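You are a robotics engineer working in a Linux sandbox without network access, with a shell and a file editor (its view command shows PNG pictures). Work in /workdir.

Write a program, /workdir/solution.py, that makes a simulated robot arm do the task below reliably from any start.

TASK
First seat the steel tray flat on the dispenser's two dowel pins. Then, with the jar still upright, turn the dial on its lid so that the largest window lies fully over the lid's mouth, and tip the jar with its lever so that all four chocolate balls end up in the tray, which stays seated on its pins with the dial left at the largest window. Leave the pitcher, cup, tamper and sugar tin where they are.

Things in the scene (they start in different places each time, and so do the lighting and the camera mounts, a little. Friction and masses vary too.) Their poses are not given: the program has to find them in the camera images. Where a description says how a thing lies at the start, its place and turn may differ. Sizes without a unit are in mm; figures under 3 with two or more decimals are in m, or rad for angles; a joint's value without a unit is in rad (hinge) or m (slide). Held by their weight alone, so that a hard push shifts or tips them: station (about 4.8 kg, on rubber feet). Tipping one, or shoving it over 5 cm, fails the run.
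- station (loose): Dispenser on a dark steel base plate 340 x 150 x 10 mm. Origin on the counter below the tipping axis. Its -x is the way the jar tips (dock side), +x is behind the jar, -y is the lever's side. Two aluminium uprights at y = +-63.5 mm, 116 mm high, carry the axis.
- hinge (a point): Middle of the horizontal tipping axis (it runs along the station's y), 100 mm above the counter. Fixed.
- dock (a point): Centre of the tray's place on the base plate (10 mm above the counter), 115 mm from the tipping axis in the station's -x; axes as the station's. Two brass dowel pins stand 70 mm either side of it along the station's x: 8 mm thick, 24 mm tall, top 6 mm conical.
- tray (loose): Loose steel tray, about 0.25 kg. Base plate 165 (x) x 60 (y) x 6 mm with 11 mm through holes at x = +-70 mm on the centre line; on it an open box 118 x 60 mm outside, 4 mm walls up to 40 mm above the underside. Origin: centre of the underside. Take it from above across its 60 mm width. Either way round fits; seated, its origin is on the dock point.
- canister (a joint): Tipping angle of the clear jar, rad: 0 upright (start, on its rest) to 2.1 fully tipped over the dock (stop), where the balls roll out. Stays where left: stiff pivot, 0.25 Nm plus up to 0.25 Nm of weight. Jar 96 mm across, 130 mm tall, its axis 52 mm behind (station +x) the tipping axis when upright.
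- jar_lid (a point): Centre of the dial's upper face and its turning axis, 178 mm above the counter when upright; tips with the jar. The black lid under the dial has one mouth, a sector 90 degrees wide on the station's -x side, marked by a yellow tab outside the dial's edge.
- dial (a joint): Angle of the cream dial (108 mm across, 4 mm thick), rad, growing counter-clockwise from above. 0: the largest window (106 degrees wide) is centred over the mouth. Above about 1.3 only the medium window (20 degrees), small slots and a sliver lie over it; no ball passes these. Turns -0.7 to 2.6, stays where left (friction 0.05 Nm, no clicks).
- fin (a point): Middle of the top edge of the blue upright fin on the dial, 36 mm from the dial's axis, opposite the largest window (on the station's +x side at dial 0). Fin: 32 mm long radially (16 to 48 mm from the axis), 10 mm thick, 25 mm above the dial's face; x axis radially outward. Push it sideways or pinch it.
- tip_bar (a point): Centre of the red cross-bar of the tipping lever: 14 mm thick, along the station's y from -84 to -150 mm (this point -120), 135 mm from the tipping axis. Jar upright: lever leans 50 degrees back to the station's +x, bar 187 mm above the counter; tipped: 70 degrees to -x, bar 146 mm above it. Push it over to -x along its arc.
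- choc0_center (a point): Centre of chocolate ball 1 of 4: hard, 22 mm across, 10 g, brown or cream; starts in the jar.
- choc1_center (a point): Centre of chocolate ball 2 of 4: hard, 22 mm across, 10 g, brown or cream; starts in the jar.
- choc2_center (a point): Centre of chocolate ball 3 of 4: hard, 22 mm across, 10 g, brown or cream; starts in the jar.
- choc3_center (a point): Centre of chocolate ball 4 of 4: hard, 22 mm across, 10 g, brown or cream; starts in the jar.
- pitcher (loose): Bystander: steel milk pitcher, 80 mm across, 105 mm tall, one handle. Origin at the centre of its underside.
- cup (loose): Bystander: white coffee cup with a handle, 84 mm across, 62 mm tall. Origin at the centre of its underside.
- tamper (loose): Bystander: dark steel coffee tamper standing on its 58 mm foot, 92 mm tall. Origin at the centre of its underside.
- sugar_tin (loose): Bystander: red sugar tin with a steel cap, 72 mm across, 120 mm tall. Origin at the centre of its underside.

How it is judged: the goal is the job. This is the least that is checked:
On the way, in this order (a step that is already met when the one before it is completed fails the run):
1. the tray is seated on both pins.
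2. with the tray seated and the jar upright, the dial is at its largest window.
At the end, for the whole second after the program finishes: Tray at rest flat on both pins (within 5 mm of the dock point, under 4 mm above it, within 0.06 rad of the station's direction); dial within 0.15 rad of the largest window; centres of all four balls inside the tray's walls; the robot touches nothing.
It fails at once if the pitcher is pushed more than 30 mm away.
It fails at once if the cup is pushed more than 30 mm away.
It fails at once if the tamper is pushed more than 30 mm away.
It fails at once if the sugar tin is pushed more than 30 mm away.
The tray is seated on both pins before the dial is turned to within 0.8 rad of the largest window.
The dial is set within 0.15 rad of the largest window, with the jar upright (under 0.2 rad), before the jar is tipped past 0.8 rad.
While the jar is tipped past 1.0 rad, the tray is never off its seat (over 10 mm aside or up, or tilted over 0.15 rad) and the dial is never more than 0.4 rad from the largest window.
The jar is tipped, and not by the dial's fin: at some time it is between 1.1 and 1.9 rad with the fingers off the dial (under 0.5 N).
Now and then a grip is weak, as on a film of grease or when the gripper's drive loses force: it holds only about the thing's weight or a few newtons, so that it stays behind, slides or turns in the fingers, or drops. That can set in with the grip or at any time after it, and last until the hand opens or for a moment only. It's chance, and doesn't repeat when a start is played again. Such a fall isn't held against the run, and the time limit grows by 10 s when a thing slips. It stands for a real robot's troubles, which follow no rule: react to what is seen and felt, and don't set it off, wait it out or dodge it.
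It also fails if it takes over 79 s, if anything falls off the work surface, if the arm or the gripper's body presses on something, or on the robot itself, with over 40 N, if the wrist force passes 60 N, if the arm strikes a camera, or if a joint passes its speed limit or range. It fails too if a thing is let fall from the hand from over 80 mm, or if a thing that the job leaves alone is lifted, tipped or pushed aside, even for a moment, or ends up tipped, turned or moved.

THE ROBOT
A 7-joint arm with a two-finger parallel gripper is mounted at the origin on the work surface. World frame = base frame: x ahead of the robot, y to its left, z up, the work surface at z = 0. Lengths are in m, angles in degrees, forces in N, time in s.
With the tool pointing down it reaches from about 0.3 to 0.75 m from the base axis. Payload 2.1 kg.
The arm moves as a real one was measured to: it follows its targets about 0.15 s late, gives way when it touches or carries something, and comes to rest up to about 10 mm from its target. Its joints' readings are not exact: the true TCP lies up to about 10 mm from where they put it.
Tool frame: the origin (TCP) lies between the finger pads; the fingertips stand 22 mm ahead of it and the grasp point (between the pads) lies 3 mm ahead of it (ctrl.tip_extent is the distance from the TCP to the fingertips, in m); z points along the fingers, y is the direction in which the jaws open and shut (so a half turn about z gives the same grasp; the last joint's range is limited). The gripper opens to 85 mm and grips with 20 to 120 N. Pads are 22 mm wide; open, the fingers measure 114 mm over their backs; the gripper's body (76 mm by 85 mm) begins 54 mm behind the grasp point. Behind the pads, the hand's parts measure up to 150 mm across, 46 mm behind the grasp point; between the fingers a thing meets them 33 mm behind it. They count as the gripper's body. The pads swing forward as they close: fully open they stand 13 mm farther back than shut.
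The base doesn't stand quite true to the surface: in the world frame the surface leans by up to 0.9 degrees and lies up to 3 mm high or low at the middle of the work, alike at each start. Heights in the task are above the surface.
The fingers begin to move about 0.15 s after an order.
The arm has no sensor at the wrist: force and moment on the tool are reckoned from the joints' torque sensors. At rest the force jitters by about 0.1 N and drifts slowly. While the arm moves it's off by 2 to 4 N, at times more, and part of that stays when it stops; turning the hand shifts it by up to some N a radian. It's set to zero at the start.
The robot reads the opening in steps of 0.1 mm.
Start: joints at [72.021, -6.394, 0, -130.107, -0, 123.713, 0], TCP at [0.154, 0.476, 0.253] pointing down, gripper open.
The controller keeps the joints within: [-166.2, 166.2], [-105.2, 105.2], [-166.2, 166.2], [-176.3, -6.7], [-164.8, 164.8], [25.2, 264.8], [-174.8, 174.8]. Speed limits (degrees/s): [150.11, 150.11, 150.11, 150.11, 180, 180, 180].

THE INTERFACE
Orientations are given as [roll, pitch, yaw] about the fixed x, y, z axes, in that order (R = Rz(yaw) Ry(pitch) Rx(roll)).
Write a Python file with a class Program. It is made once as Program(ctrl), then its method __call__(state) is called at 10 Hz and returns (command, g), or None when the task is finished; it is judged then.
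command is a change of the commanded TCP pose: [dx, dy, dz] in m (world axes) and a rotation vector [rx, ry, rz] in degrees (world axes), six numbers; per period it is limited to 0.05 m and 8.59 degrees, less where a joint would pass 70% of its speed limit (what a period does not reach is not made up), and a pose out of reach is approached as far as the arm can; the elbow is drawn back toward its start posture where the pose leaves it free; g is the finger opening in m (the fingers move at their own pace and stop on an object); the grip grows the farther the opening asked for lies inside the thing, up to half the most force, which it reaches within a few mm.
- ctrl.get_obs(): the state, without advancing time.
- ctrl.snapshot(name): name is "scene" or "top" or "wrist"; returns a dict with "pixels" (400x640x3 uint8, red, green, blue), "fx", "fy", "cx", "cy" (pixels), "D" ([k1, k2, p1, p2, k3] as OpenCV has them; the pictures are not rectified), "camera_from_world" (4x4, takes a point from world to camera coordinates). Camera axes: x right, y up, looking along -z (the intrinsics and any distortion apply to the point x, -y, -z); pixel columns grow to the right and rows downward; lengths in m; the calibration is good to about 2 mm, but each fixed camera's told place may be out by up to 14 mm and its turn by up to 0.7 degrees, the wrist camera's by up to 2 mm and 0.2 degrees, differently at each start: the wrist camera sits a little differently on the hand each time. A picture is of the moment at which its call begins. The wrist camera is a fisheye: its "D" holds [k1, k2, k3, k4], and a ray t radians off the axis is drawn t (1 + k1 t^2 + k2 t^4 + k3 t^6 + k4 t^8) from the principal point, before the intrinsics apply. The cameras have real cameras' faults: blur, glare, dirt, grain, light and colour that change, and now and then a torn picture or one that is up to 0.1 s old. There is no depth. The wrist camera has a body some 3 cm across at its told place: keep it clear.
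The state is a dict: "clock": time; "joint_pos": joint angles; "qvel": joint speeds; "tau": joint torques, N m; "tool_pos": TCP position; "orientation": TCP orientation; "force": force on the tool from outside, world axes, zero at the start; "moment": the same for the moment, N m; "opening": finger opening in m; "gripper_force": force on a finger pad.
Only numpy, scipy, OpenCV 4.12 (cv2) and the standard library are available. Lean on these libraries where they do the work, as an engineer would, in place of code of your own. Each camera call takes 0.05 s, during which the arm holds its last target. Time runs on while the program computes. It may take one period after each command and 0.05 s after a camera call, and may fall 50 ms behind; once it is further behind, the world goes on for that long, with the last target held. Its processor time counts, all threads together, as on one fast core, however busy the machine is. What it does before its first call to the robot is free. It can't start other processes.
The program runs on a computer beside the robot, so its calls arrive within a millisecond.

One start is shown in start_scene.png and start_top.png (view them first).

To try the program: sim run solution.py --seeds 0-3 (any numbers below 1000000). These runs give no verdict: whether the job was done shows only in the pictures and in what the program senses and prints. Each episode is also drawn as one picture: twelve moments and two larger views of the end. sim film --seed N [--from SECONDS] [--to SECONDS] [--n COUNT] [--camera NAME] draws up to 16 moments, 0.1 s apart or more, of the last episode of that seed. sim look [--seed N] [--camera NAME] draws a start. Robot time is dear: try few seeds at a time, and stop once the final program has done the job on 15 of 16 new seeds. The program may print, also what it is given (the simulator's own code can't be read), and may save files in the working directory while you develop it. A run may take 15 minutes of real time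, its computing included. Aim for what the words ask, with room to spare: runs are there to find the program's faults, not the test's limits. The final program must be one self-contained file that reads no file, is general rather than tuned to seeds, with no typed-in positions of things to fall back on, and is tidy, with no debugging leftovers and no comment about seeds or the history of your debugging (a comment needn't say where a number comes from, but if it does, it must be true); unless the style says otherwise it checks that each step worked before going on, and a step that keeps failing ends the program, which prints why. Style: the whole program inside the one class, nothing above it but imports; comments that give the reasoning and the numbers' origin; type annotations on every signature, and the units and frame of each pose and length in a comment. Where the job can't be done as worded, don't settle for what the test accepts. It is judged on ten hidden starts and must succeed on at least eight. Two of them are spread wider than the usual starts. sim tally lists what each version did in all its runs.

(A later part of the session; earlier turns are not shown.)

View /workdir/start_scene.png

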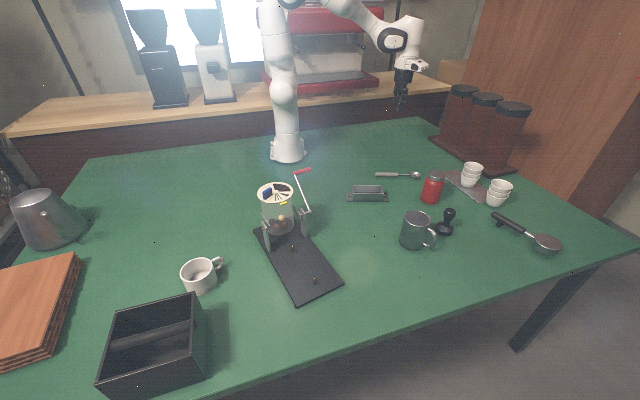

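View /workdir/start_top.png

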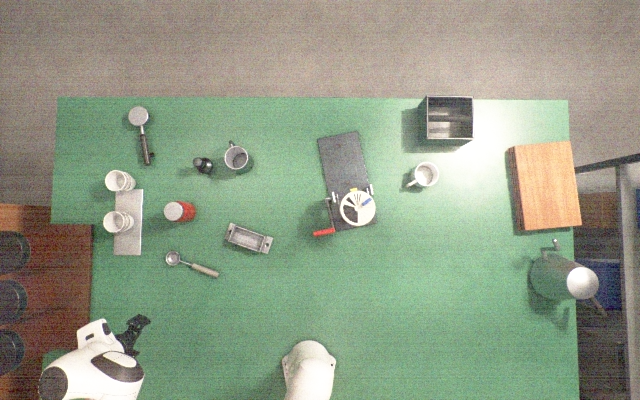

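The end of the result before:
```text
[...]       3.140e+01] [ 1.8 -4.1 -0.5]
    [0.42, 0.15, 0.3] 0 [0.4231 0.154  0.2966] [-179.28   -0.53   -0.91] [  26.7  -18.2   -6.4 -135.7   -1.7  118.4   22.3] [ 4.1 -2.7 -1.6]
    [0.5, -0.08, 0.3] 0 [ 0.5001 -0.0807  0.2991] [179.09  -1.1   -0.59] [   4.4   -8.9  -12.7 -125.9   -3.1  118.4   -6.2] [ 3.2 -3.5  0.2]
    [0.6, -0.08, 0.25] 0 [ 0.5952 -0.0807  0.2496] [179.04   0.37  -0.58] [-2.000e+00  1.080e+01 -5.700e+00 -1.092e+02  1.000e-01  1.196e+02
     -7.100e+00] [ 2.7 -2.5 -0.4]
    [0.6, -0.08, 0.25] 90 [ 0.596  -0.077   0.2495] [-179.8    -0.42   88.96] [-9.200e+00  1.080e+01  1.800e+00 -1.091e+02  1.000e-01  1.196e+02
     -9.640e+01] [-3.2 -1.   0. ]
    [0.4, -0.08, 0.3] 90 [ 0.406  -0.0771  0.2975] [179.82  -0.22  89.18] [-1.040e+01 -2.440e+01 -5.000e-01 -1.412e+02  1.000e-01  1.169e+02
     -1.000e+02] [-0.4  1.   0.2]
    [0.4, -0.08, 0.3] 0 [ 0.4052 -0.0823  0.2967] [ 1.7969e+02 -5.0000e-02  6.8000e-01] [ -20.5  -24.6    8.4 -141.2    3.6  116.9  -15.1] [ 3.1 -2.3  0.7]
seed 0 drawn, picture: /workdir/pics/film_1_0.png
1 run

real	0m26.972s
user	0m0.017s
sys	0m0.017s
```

```bash
cd /workdir; python3 -c "
import cv2,numpy as np,pickle
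from scipy.spatial.transform import Rotation as Ro
S,L=pickle.load(open('data/p0.pkl','rb'))
I=[d['pixels'][:,:,::-1] for d in S[2:]]
cv2.imwrite('m.png',np.vstack([np.hstack(I[i*3:i*3+3]) for i in range(3)]))
for d in S[2:]:
  o=d['obs'];T=np.eye(4);T[:3,:3]=Ro.from_euler('xyz',o['orientation'],degrees=True).as_matrix();T[:3,3]=o['tool_pos']
  print((np.linalg.inv(T)@np.linalg.inv(d['camera_from_world']))[:3].round(4).ravel())
np.set_printoptions(suppress=True,linewidth=200)
for st,p,R in L[:90]: print(round(st['clock'],2),p.round(4),((st['tool_pos']-p)*1000).round(1),(Ro.from_euler('xyz',st['orientation'],degrees=True)*Ro.from_matrix(R).inv()).as_rotvec(degrees=True).round(2),st['force'].round(1))
"
```

View /workdir/m.png

View /workdir/pics/film_1_0.png

```text
[ 9.000e-04 -9.636e-01 -2.673e-01 -6.700e-02 -1.000e+00 -9.000e-04
 -1.000e-04 -1.090e-02 -2.000e-04  2.673e-01 -9.636e-01 -1.210e-01]
[ 9.000e-04 -9.637e-01 -2.670e-01 -6.700e-02 -1.000e+00 -1.000e-03
  3.000e-04 -1.090e-02 -6.000e-04  2.670e-01 -9.637e-01 -1.210e-01]
[ 9.000e-04 -9.636e-01 -2.673e-01 -6.700e-02 -1.000e+00 -9.000e-04
 -1.000e-04 -1.090e-02 -2.000e-04  2.673e-01 -9.636e-01 -1.210e-01]
[ 1.000e-03 -9.637e-01 -2.670e-01 -6.700e-02 -1.000e+00 -1.200e-03
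  4.000e-04 -1.100e-02 -7.000e-04  2.670e-01 -9.637e-01 -1.210e-01]
[ 1.000e-03 -9.636e-01 -2.674e-01 -6.700e-02 -1.000e+00 -1.200e-03
  5.000e-04 -1.090e-02 -8.000e-04  2.674e-01 -9.636e-01 -1.210e-01]
[ 9.000e-04 -9.636e-01 -2.673e-01 -6.700e-02 -1.000e+00 -9.000e-04
 -3.000e-04 -1.090e-02  1.000e-04  2.673e-01 -9.636e-01 -1.210e-01]
[ 1.000e-03 -9.636e-01 -2.673e-01 -6.700e-02 -1.000e+00 -1.000e-03
 -1.000e-04 -1.100e-02 -2.000e-04  2.673e-01 -9.636e-01 -1.210e-01]
[ 9.000e-04 -9.636e-01 -2.673e-01 -6.700e-02 -1.000e+00 -9.000e-04
 -1.000e-04 -1.090e-02 -2.000e-04  2.673e-01 -9.636e-01 -1.210e-01]
[ 6.000e-04 -9.637e-01 -2.669e-01 -6.700e-02 -1.000e+00 -4.000e-04
 -8.000e-04 -1.090e-02  7.000e-04  2.669e-01 -9.637e-01 -1.210e-01]
0.0 [0.1542 0.4751 0.253 ] [0. 0. 0.] [-0.  0.  0.] [0. 0. 0.]
0.25 [0.1554 0.474  0.253 ] [-1.2  1.1  0. ] [0.   0.   0.34] [-0.1 -0.2  0. ]
0.35 [0.159  0.471  0.2529] [-4.7  4.   0. ] [-0.    0.    1.29] [-0.6 -0.2  0.2]
0.45 [0.1647 0.4661 0.2529] [-8.4  7.9 -0.3] [-0.04  0.04  2.57] [-1.6 -0.4 -0.5]
0.55 [0.1724 0.4596 0.2528] [-10.7  11.5  -1.3] [-0.16  0.13  3.71] [-1.9  0.5 -0.6]
0.65 [0.1818 0.4517 0.2527] [-12.   14.9  -2.9] [-0.33  0.27  4.65] [-0.7  1.2  0.8]
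0.75 [0.1928 0.4424 0.2525] [-13.1  17.8  -4. ] [-0.46  0.42  5.46] [-0.6  1.9 -1.3]
0.85 [0.205  0.432  0.2524] [-14.6  19.9  -4.2] [-0.5   0.56  6.16] [ 0.6  0.5 -0.1]
0.95 [0.2184 0.4207 0.2523] [-16.2  21.4  -3.8] [-0.44  0.71  6.74] [-0.5  0.3 -0.5]
1.05 [0.2327 0.4086 0.2521] [-17.8  22.2  -3.3] [-0.35  0.87  7.21] [ 0.   0.8 -1.6]
1.15 [0.2477 0.3958 0.2519] [-19.   22.6  -2.9] [-0.29  0.99  7.6 ] [ 0.6 -0.1 -1.1]
1.25 [0.2633 0.3827 0.2518] [-19.7  22.7  -2.8] [-0.27  1.05  7.9 ] [ 0.4 -1.1  0.5]
1.35 [0.2791 0.3693 0.2516] [-20.2  22.6  -2.8] [-0.27  1.08  8.12] [ 0.5 -1.  -1. ]
1.45 [0.2951 0.3558 0.2514] [-20.5  22.3  -2.7] [-0.25  1.11  8.23] [ 1.4 -0.6 -1.2]
1.55 [0.3109 0.3424 0.2512] [-20.5  21.7  -2.6] [-0.23  1.12  8.26] [ 1.2 -0.1 -1.5]
1.65 [0.3264 0.3292 0.251 ] [-20.3  21.   -2.5] [-0.19  1.13  8.18] [ 3.8  0.5 -2.8]
1.75 [0.3414 0.3165 0.2509] [-20.2  19.8  -2.5] [-0.16  1.16  8.  ] [ 2.2  0.1 -2.5]
1.85 [0.3558 0.3044 0.2507] [-20.4  17.9  -2.5] [-0.11  1.19  7.73] [ 2.7 -1.9 -1. ]
1.95 [0.3691 0.2931 0.2506] [-21.1  15.4  -2.5] [-0.04  1.24  7.36] [ 3.1 -0.1 -1.8]
2.05 [0.3814 0.2827 0.2504] [-21.5  13.1  -1.7] [0.1  1.21 6.89] [ 3.5 -2.3 -1.4]
2.15 [0.3924 0.2734 0.2503] [-21.3  10.9  -0. ] [0.32 1.09 6.33] [ 2.3 -1.2 -1.4]
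2.25 [0.4018 0.2654 0.2502] [-20.5   8.8   1.4] [0.47 0.95 5.68] [ 1.7 -2.8 -0.2]
2.35 [0.4094 0.2589 0.2501] [-18.6   6.7   1.8] [0.5  0.85 4.93] [ 3.4 -4.2 -2.7]
2.45 [0.4152 0.2541 0.2501] [-16.    4.6   1.3] [0.42 0.79 4.09] [ 2.8 -2.5 -0.4]
2.55 [0.4188 0.2511 0.25  ] [-12.8   2.4   0.7] [0.29 0.77 3.14] [ 3.5 -3.5 -0.6]
2.65 [0.42 0.25 0.25] [-8.9 -0.3  0.2] [0.19 0.74 2.09] [ 3.9 -3.6 -1.3]
2.75 [0.42 0.25 0.25] [-5.9 -2.3 -0.1] [0.13 0.72 1.26] [ 2.4 -4.  -1.3]
2.85 [0.42 0.25 0.25] [-4.9 -2.8 -0.2] [0.09 0.71 0.9 ] [ 2.4 -4.1 -1.1]
2.95 [0.42 0.25 0.25] [-5.1 -2.3 -0.1] [0.06 0.68 0.79] [ 3.2 -3.5 -0.6]
3.05 [0.42 0.25 0.25] [-5.3 -2.   0. ] [0.01 0.64 0.77] [ 3.9 -3.3 -1.4]
3.15 [0.42 0.25 0.25] [-5.2 -2.1  0.1] [-0.03  0.6   0.75] [ 4.  -3.8 -1.8]
3.25 [0.42 0.25 0.25] [-5.  -2.3  0.2] [-0.07  0.56  0.72] [ 4.1 -3.9 -0.9]
3.35 [0.42 0.25 0.25] [-4.9 -2.5  0.3] [-0.11  0.52  0.7 ] [ 3.6 -3.8 -0.8]
3.45 [0.42 0.25 0.25] [-4.8 -2.6  0.4] [-0.15  0.49  0.69] [ 3.1 -3.7 -0.8]
3.6 [0.42   0.25   0.2475] [-4.7 -2.8  2.9] [-0.21  0.46  0.69] [ 2.7 -3.3 -0.9]
3.7 [0.42   0.25   0.2406] [-4.7 -3.   9. ] [-0.3   0.5   0.68] [ 2.8 -3.2 -0.7]
3.8 [0.42   0.25   0.2306] [-4.4 -3.1 16.1] [-0.47  0.6   0.66] [ 2.8 -4.2  0.5]
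3.9 [0.42   0.25   0.2183] [-4.  -3.3 20.5] [-0.67  0.67  0.63] [ 3.2 -3.7  0.5]
4.0 [0.42  0.25  0.205] [-4.  -3.7 21.6] [-0.9   0.75  0.62] [ 2.3 -2.2  0.8]
4.1 [0.42   0.25   0.1917] [-3.9 -4.1 20.7] [-1.12  0.78  0.62] [ 3.2 -3.9 -0.4]
4.2 [0.42   0.25   0.1794] [-3.8 -4.4 18.8] [-1.3   0.75  0.62] [ 3.  -2.9 -0. ]
4.3 [0.42   0.25   0.1694] [-3.6 -4.5 15.9] [-1.38  0.73  0.57] [ 4.2 -3.7 -2.5]
4.4 [0.42   0.25   0.1625] [-3.5 -4.5 11.5] [-1.41  0.7   0.48] [ 2.4 -4.1 -1.8]
4.5 [0.42 0.25 0.16] [-3.2 -4.3  5.5] [-1.41  0.66  0.41] [ 3.5 -4.6  0.3]
4.6 [0.42 0.25 0.16] [-2.6 -4.   0.7] [-1.4   0.62  0.35] [ 2.8 -3.9 -0.2]
4.7 [0.42 0.25 0.16] [-2.1 -3.7 -0.3] [-1.35  0.55  0.33] [ 1.9 -3.6 -0. ]
4.8 [0.42 0.25 0.16] [-1.8 -3.6 -0.2] [-1.31  0.49  0.32] [ 1.9 -3.8 -0.3]
4.9 [0.42 0.25 0.16] [-1.7 -3.6 -0.2] [-1.3   0.48  0.31] [ 1.8 -4.  -0.5]
5.0 [0.42 0.25 0.16] [-1.7 -3.5 -0.2] [-1.3   0.47  0.31] [ 1.7 -4.  -0.6]
5.1 [0.42 0.25 0.16] [-1.7 -3.5 -0.2] [-1.29  0.47  0.31] [ 1.8 -4.  -0.5]
5.2 [0.42 0.25 0.16] [-1.7 -3.5 -0.2] [-1.29  0.47  0.31] [ 1.7 -4.1 -0.5]
5.3 [0.42 0.25 0.16] [-1.7 -3.5 -0.2] [-1.29  0.47  0.31] [ 1.8 -4.1 -0.5]
5.45 [0.42   0.2487 0.1618] [-1.7 -2.3 -2. ] [-1.29  0.47  0.31] [ 1.7 -4.1 -0.4]
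5.55 [0.42   0.2451 0.1668] [-1.5  0.9 -7. ] [-1.29  0.48  0.26] [ 2.  -3.6 -0.5]
5.65 [0.42   0.2396 0.1746] [ -0.4   5.  -14.3] [-1.26  0.43  0.04] [ 1.5 -3.5 -1.5]
5.75 [0.42   0.2325 0.1846] [  2.6   9.7 -20.6] [-1.    0.08 -0.35] [ 3.3 -2.9 -1.3]
5.85 [0.42   0.2241 0.1963] [  6.6  14.4 -24.1] [-0.55 -0.51 -0.62] [ 3.8 -1.9 -2.5]
5.95 [0.42   0.2148 0.2093] [  8.3  17.2 -25.7] [-0.3  -0.67 -0.78] [ 4.  -3.6 -2.5]
6.05 [0.42  0.205 0.223] [  8.7  18.8 -25.6] [-0.12 -0.67 -0.9 ] [ 2.6 -2.8 -1.8]
6.15 [0.42  0.195 0.237] [  8.3  19.5 -24.8] [ 0.07 -0.64 -1.  ] [ 4.3 -2.2 -0.6]
6.25 [0.42   0.1852 0.2507] [  7.4  19.4 -24. ] [ 0.3  -0.59 -1.08] [ 3.  -2.7 -1.8]
6.35 [0.42   0.1759 0.2637] [  6.2  18.8 -23.1] [ 0.55 -0.56 -1.16] [ 4.  -3.1 -0.9]
6.45 [0.42   0.1675 0.2754] [  5.3  17.9 -21.4] [ 0.77 -0.54 -1.2 ] [ 3.1 -2.9 -1. ]
6.55 [0.42   0.1604 0.2854] [  4.8  16.3 -18.7] [ 0.88 -0.57 -1.2 ] [ 2.4 -3.4 -1.2]
6.65 [0.42   0.1549 0.2932] [  4.4  14.2 -15.4] [ 0.93 -0.6  -1.18] [ 3.7 -3.3 -1. ]
6.75 [0.42   0.1513 0.2982] [  4.   11.5 -11.5] [ 0.95 -0.6  -1.15] [ 2.5 -3.  -0.9]
6.85 [0.42 0.15 0.3 ] [ 3.5  8.4 -7. ] [ 0.96 -0.58 -1.12] [ 3.  -2.8 -2.2]
6.95 [0.42 0.15 0.3 ] [ 3.2  5.9 -3.9] [ 0.98 -0.54 -1.08] [ 2.5 -3.3  0.1]
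7.05 [0.42 0.15 0.3 ] [ 3.   5.1 -3.5] [ 0.96 -0.48 -1.04] [ 2.4 -3.4 -1.7]
7.15 [0.42 0.15 0.3 ] [ 2.8  5.  -3.6] [ 0.94 -0.44 -1.  ] [ 2.1 -2.7 -0.8]
7.25 [0.42 0.15 0.3 ] [ 2.8  4.8 -3.6] [ 0.93 -0.44 -0.98] [ 2.8 -2.6 -1.7]
7.35 [0.42 0.15 0.3 ] [ 2.9  4.5 -3.6] [ 0.89 -0.45 -0.96] [ 2.9 -3.1 -1.4]
7.45 [0.42 0.15 0.3 ] [ 3.   4.4 -3.5] [ 0.84 -0.48 -0.94] [ 3.3 -3.6 -1.8]
7.55 [0.42 0.15 0.3 ] [ 3.   4.2 -3.4] [ 0.78 -0.51 -0.92] [ 3.7 -2.8 -1.5]
7.65 [0.42 0.15 0.3 ] [ 3.1  4.  -3.4] [ 0.71 -0.54 -0.9 ] [ 4.1 -2.7 -1.6]
7.8 [0.4206 0.1483 0.3   ] [ 2.6  5.4 -3.3] [ 0.63 -0.57 -0.88] [ 4.4 -2.  -1.9]
7.9 [0.4222 0.1436 0.3   ] [ 1.2  9.4 -3.3] [ 0.6  -0.59 -0.88] [ 4.5 -1.8 -1.2]
8.0 [0.4249 0.136  0.3   ] [-0.3 13.9 -3.3] [ 0.6  -0.59 -0.91] [ 3.  -2.4 -0.4]
8.1 [0.4283 0.1261 0.3   ] [-1.7 18.  -3.3] [ 0.59 -0.6  -0.97] [ 3.9 -1.4 -0.7]
8.2 [0.4325 0.1141 0.3   ] [-3.1 21.3 -3.3] [ 0.6  -0.6  -1.05] [ 2.7 -3.   0.2]
8.3 [0.4373 0.1003 0.3   ] [-4.5 23.8 -3.4] [ 0.68 -0.57 -1.15] [ 2.4 -2.6  0.1]
8.4 [0.4425 0.0852 0.3   ] [-5.8 25.1 -3.4] [ 0.73 -0.58 -1.23] [ 1.7 -1.7 -0.7]
8.5 [0.4482 0.069  0.3   ] [-7.2 26.  -2.8] [ 0.78 -0.66 -1.29] [ 4.  -1.7 -0.9]
8.6 [0.454  0.0522 0.3   ] [-8.7 26.7 -1.8] [ 0.85 -0.81 -1.32] [ 3.7 -4.7 -1.8]
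8.7 [0.46  0.035 0.3  ] [-10.1  27.1  -0.8] [ 0.9  -0.96 -1.34] [ 2.4 -2.6  0.3]
8.8 [0.466  0.0178 0.3   ] [-11.   27.2  -0.3] [ 0.92 -1.03 -1.36] [ 3.3 -2.6 -1. ]
8.9 [0.4718 0.001  0.3   ] [-11.3  26.9  -0.3] [ 0.91 -1.04 -1.37] [ 2.7 -4.1 -1.2]
9.0 [ 0.4775 -0.0152  0.3   ] [-11.1  26.2  -0.5] [ 0.89 -1.04 -1.37] [ 2.  -3.8  0.1]
9.1 [ 0.4827 -0.0303  0.3   ] [-10.6  24.9  -0.7] [ 0.83 -1.05 -1.35] [ 3.1 -3.2 -1.8]
9.2 [ 0.4875 -0.0441  0.3   ] [-9.9 22.9 -0.7] [ 0.72 -1.07 -1.32] [ 3.2 -4.1  0.3]
```

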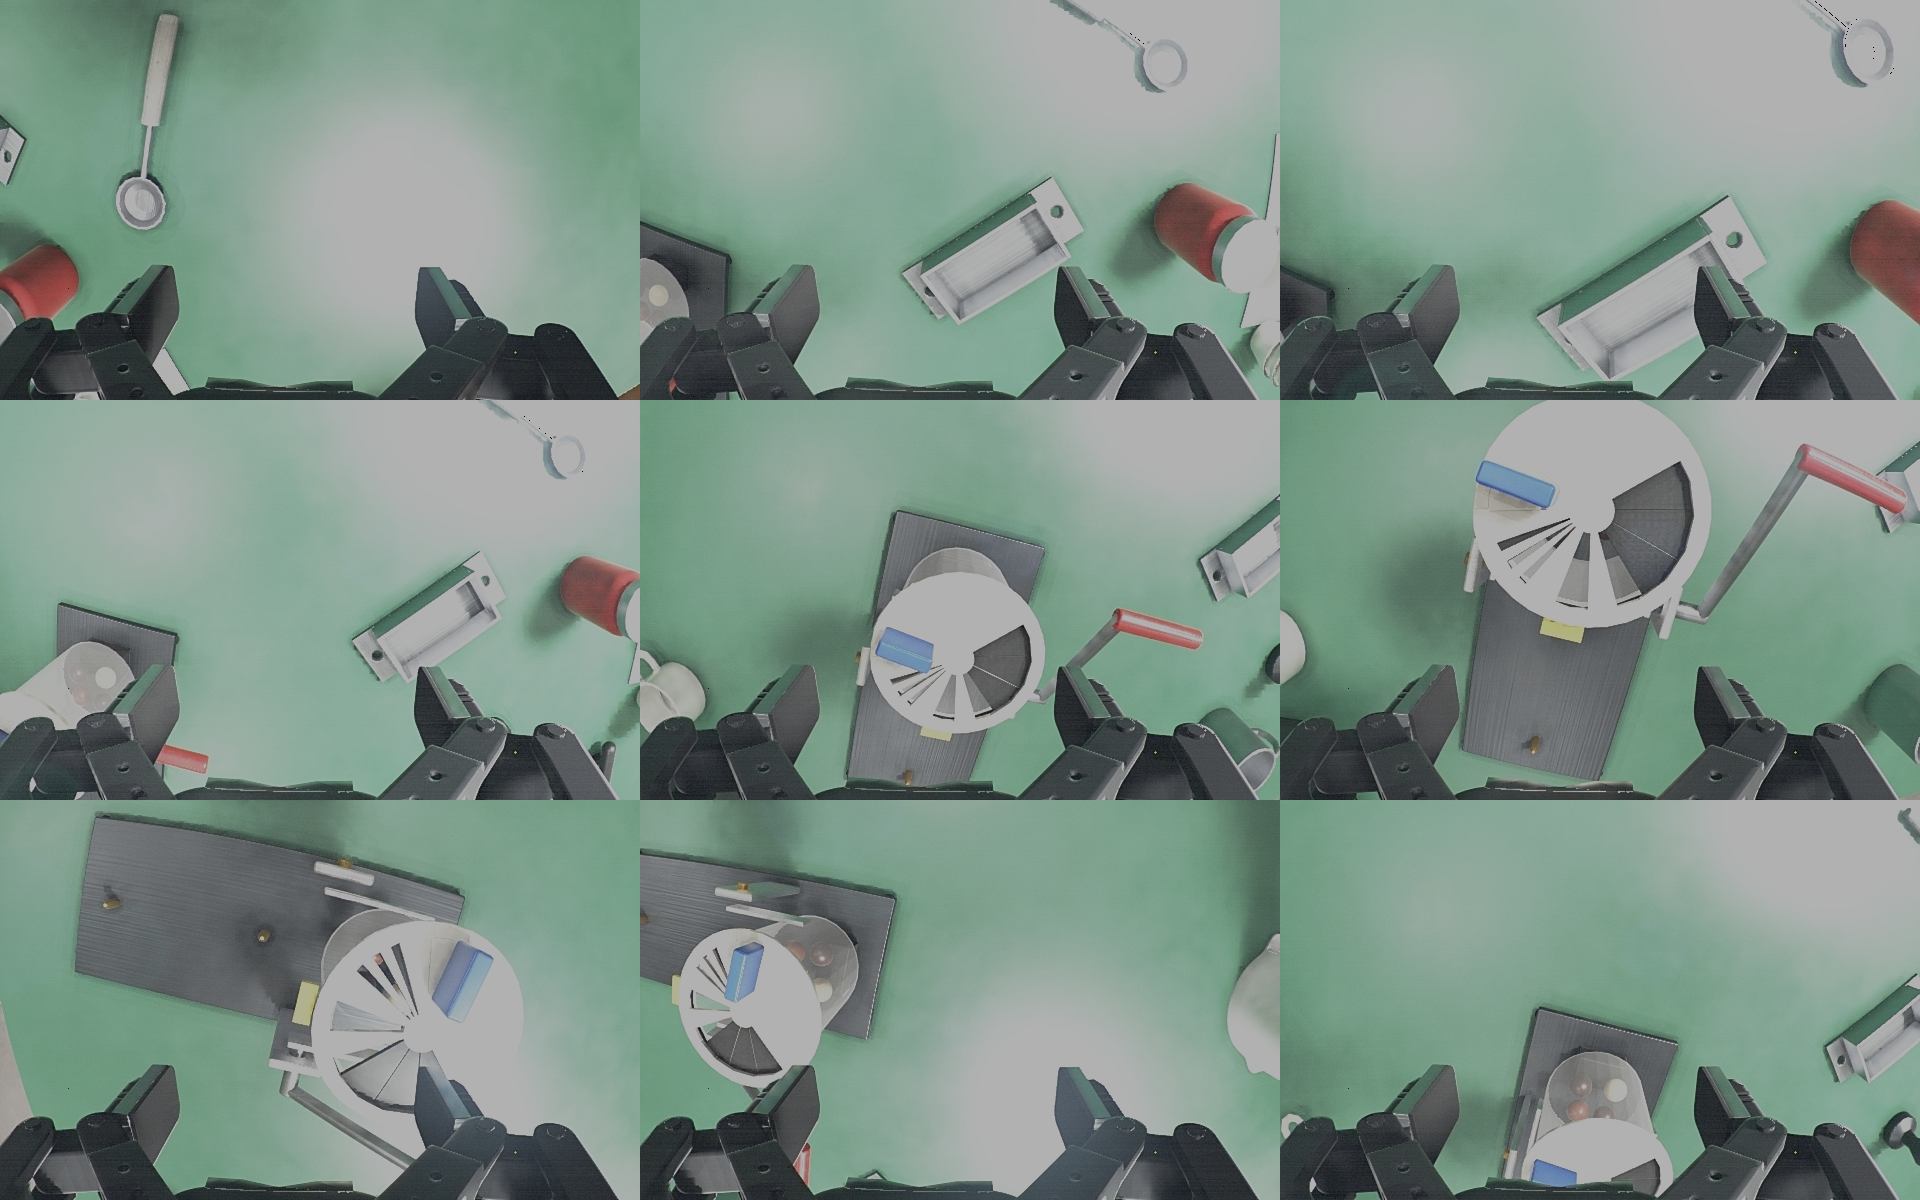

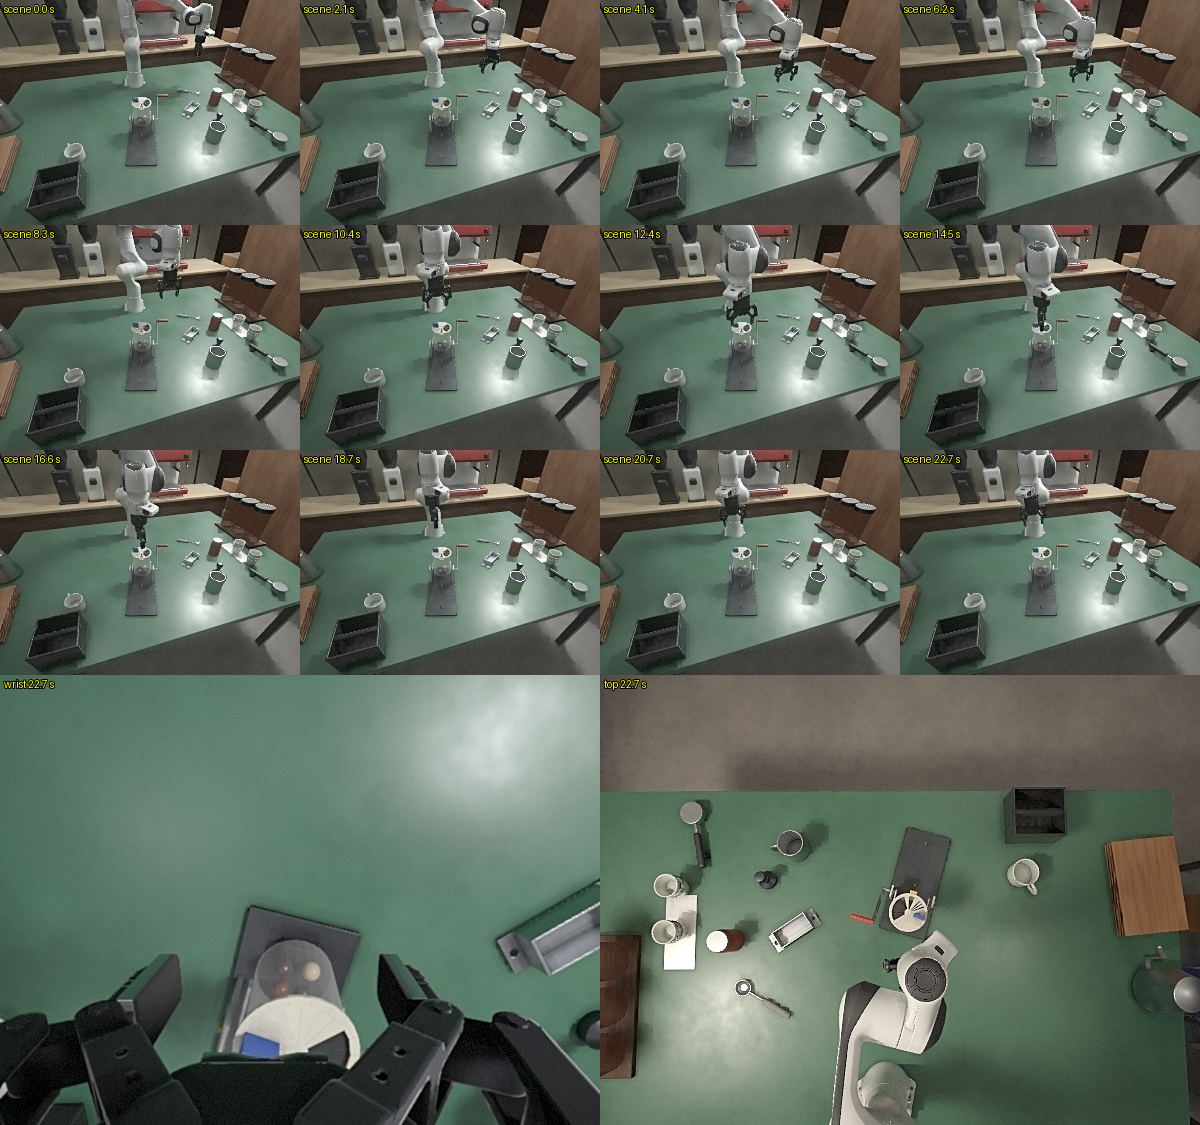

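```bash
cd /workdir; python3 -c "
import cv2,numpy as np,pickle
S,L=pickle.load(open('data/p0.pkl','rb'))
f=lambda i:cv2.resize(cv2.convertScaleAbs(S[i]['pixels'][:,:,::-1],alpha=1.35),None,fx=2.5,fy=2.5,interpolation=cv2.INTER_CUBIC)
cv2.imwrite('m.png',np.vstack([f(8),f(4)]))
def ray(d,u,v):
  p=cv2.fisheye.undistortPoints(np.array([[[u,v]]],float),np.array([[d['fx'],0,d['cx']],[0,d['fy'],d['cy']],[0,0,1]]),np.array(d['D']))[0,0]
  T=np.linalg.inv(d['camera_from_world']);return T[:3,3],T[:3,:3]@[p[0],-p[1],-1]
def at(d,u,v,z):
  o,r=ray(d,u,v);return (o+r*(z-o[2])/r[2])*1000
for u,v,z in [(97,16,.01),(75,172,.01),(464,96,.01),(110,104,.034),(263,137,.034),(420,234,.178),(296,218,.174),(304,181,.174)]: print(at(S[8],u,v,z).round(1))
"
```

View /workdir/m.png

```text
[ 789.  -224.2   10. ]
[827.2 -75.2  10. ]
[ 454.8 -134.9   10. ]
[ 765.  -138.7   34. ]
[ 629.5 -102.4   34. ]
[534.7 -70.9 178. ]
[596.3 -79.5 174. ]
[591.8 -98.1 174. ]
```

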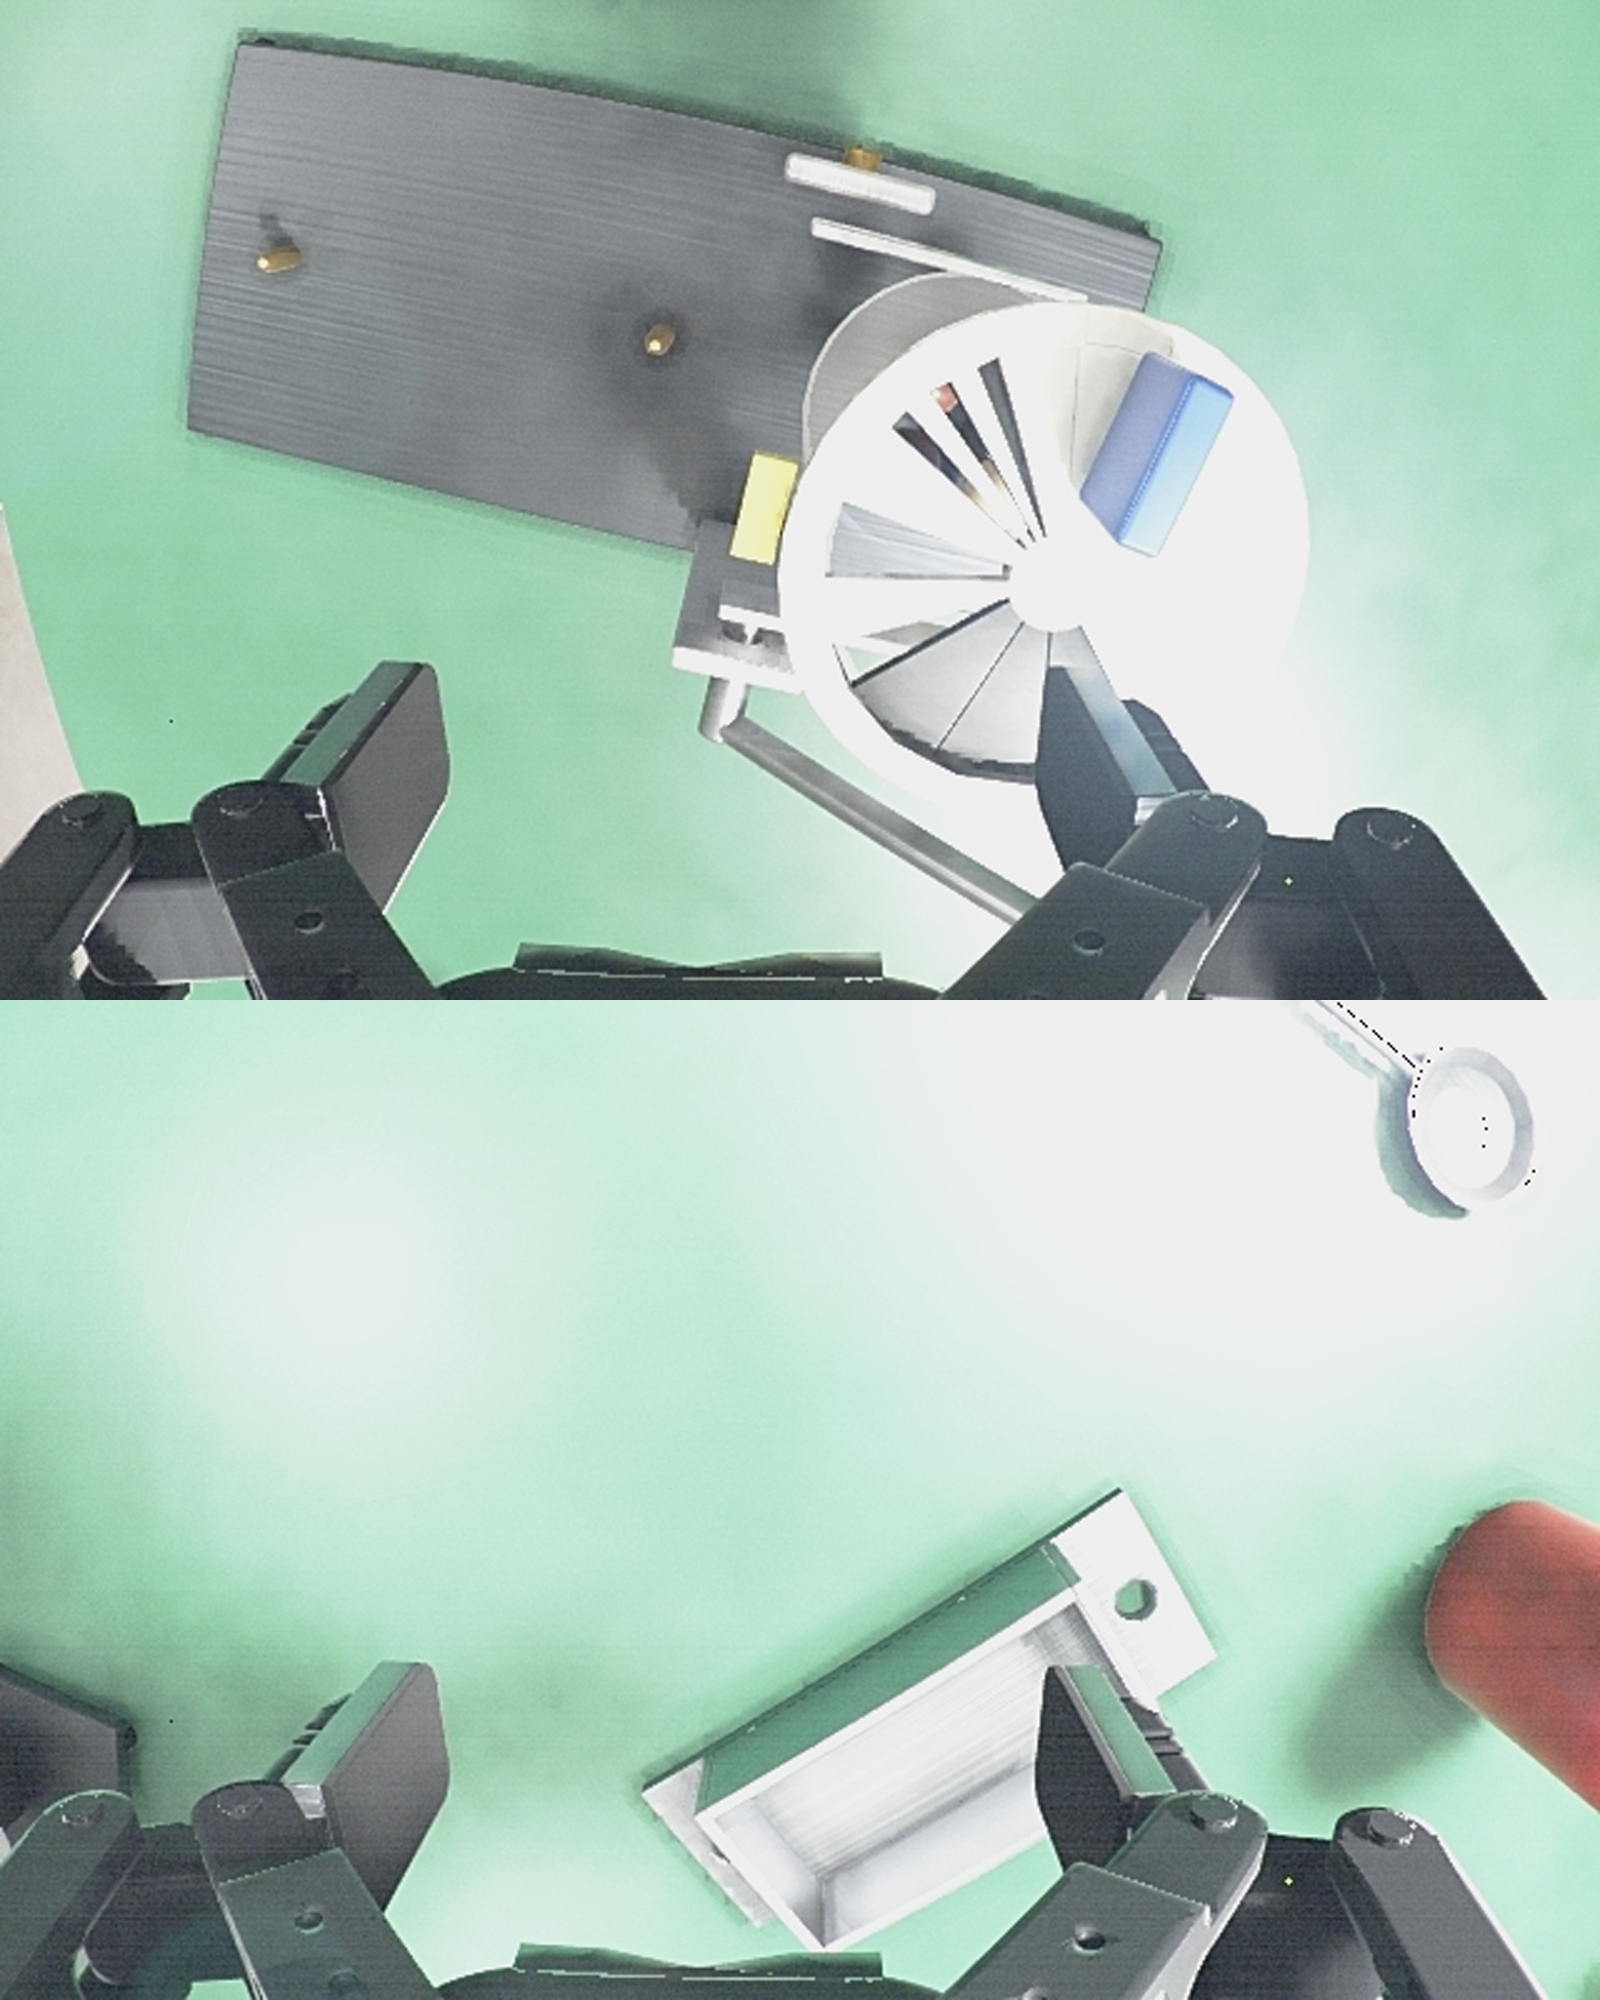

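```bash
cd /workdir; mkdir -p looks; for s in $(seq 0 39); do for c in top scene; do f=$(sim look --seed $s --camera $c | sed 's/picture: //'); mv $f looks/${c}_$s.png; done; done; sim tally; python3 -c "
import cv2,numpy as np
I=[cv2.resize(cv2.imread(f'looks/top_{i}.png')[100:310,110:460],None,fx=1.1,fy=1.1) for i in range(12,37)]
cv2.imwrite('m.png',np.vstack([np.hstack(I[i*5:i*5+5]) for i in range(5)]))
I=[cv2.imread(f'looks/scene_{i}.png') for i in range(3,12)]
cv2.imwrite('m2.png',np.vstack([np.hstack(I[i*3:i*3+3]) for i in range(3)]))"
```

View /workdir/m.png

View /workdir/m2.png

```text
version 1, probe.py: 1 runs, on seeds 0; peak wrist force 1 N, highest fall 0 mm, largest shift of a thing to be left alone 0 mm
The program as it stands hasn't run.
```

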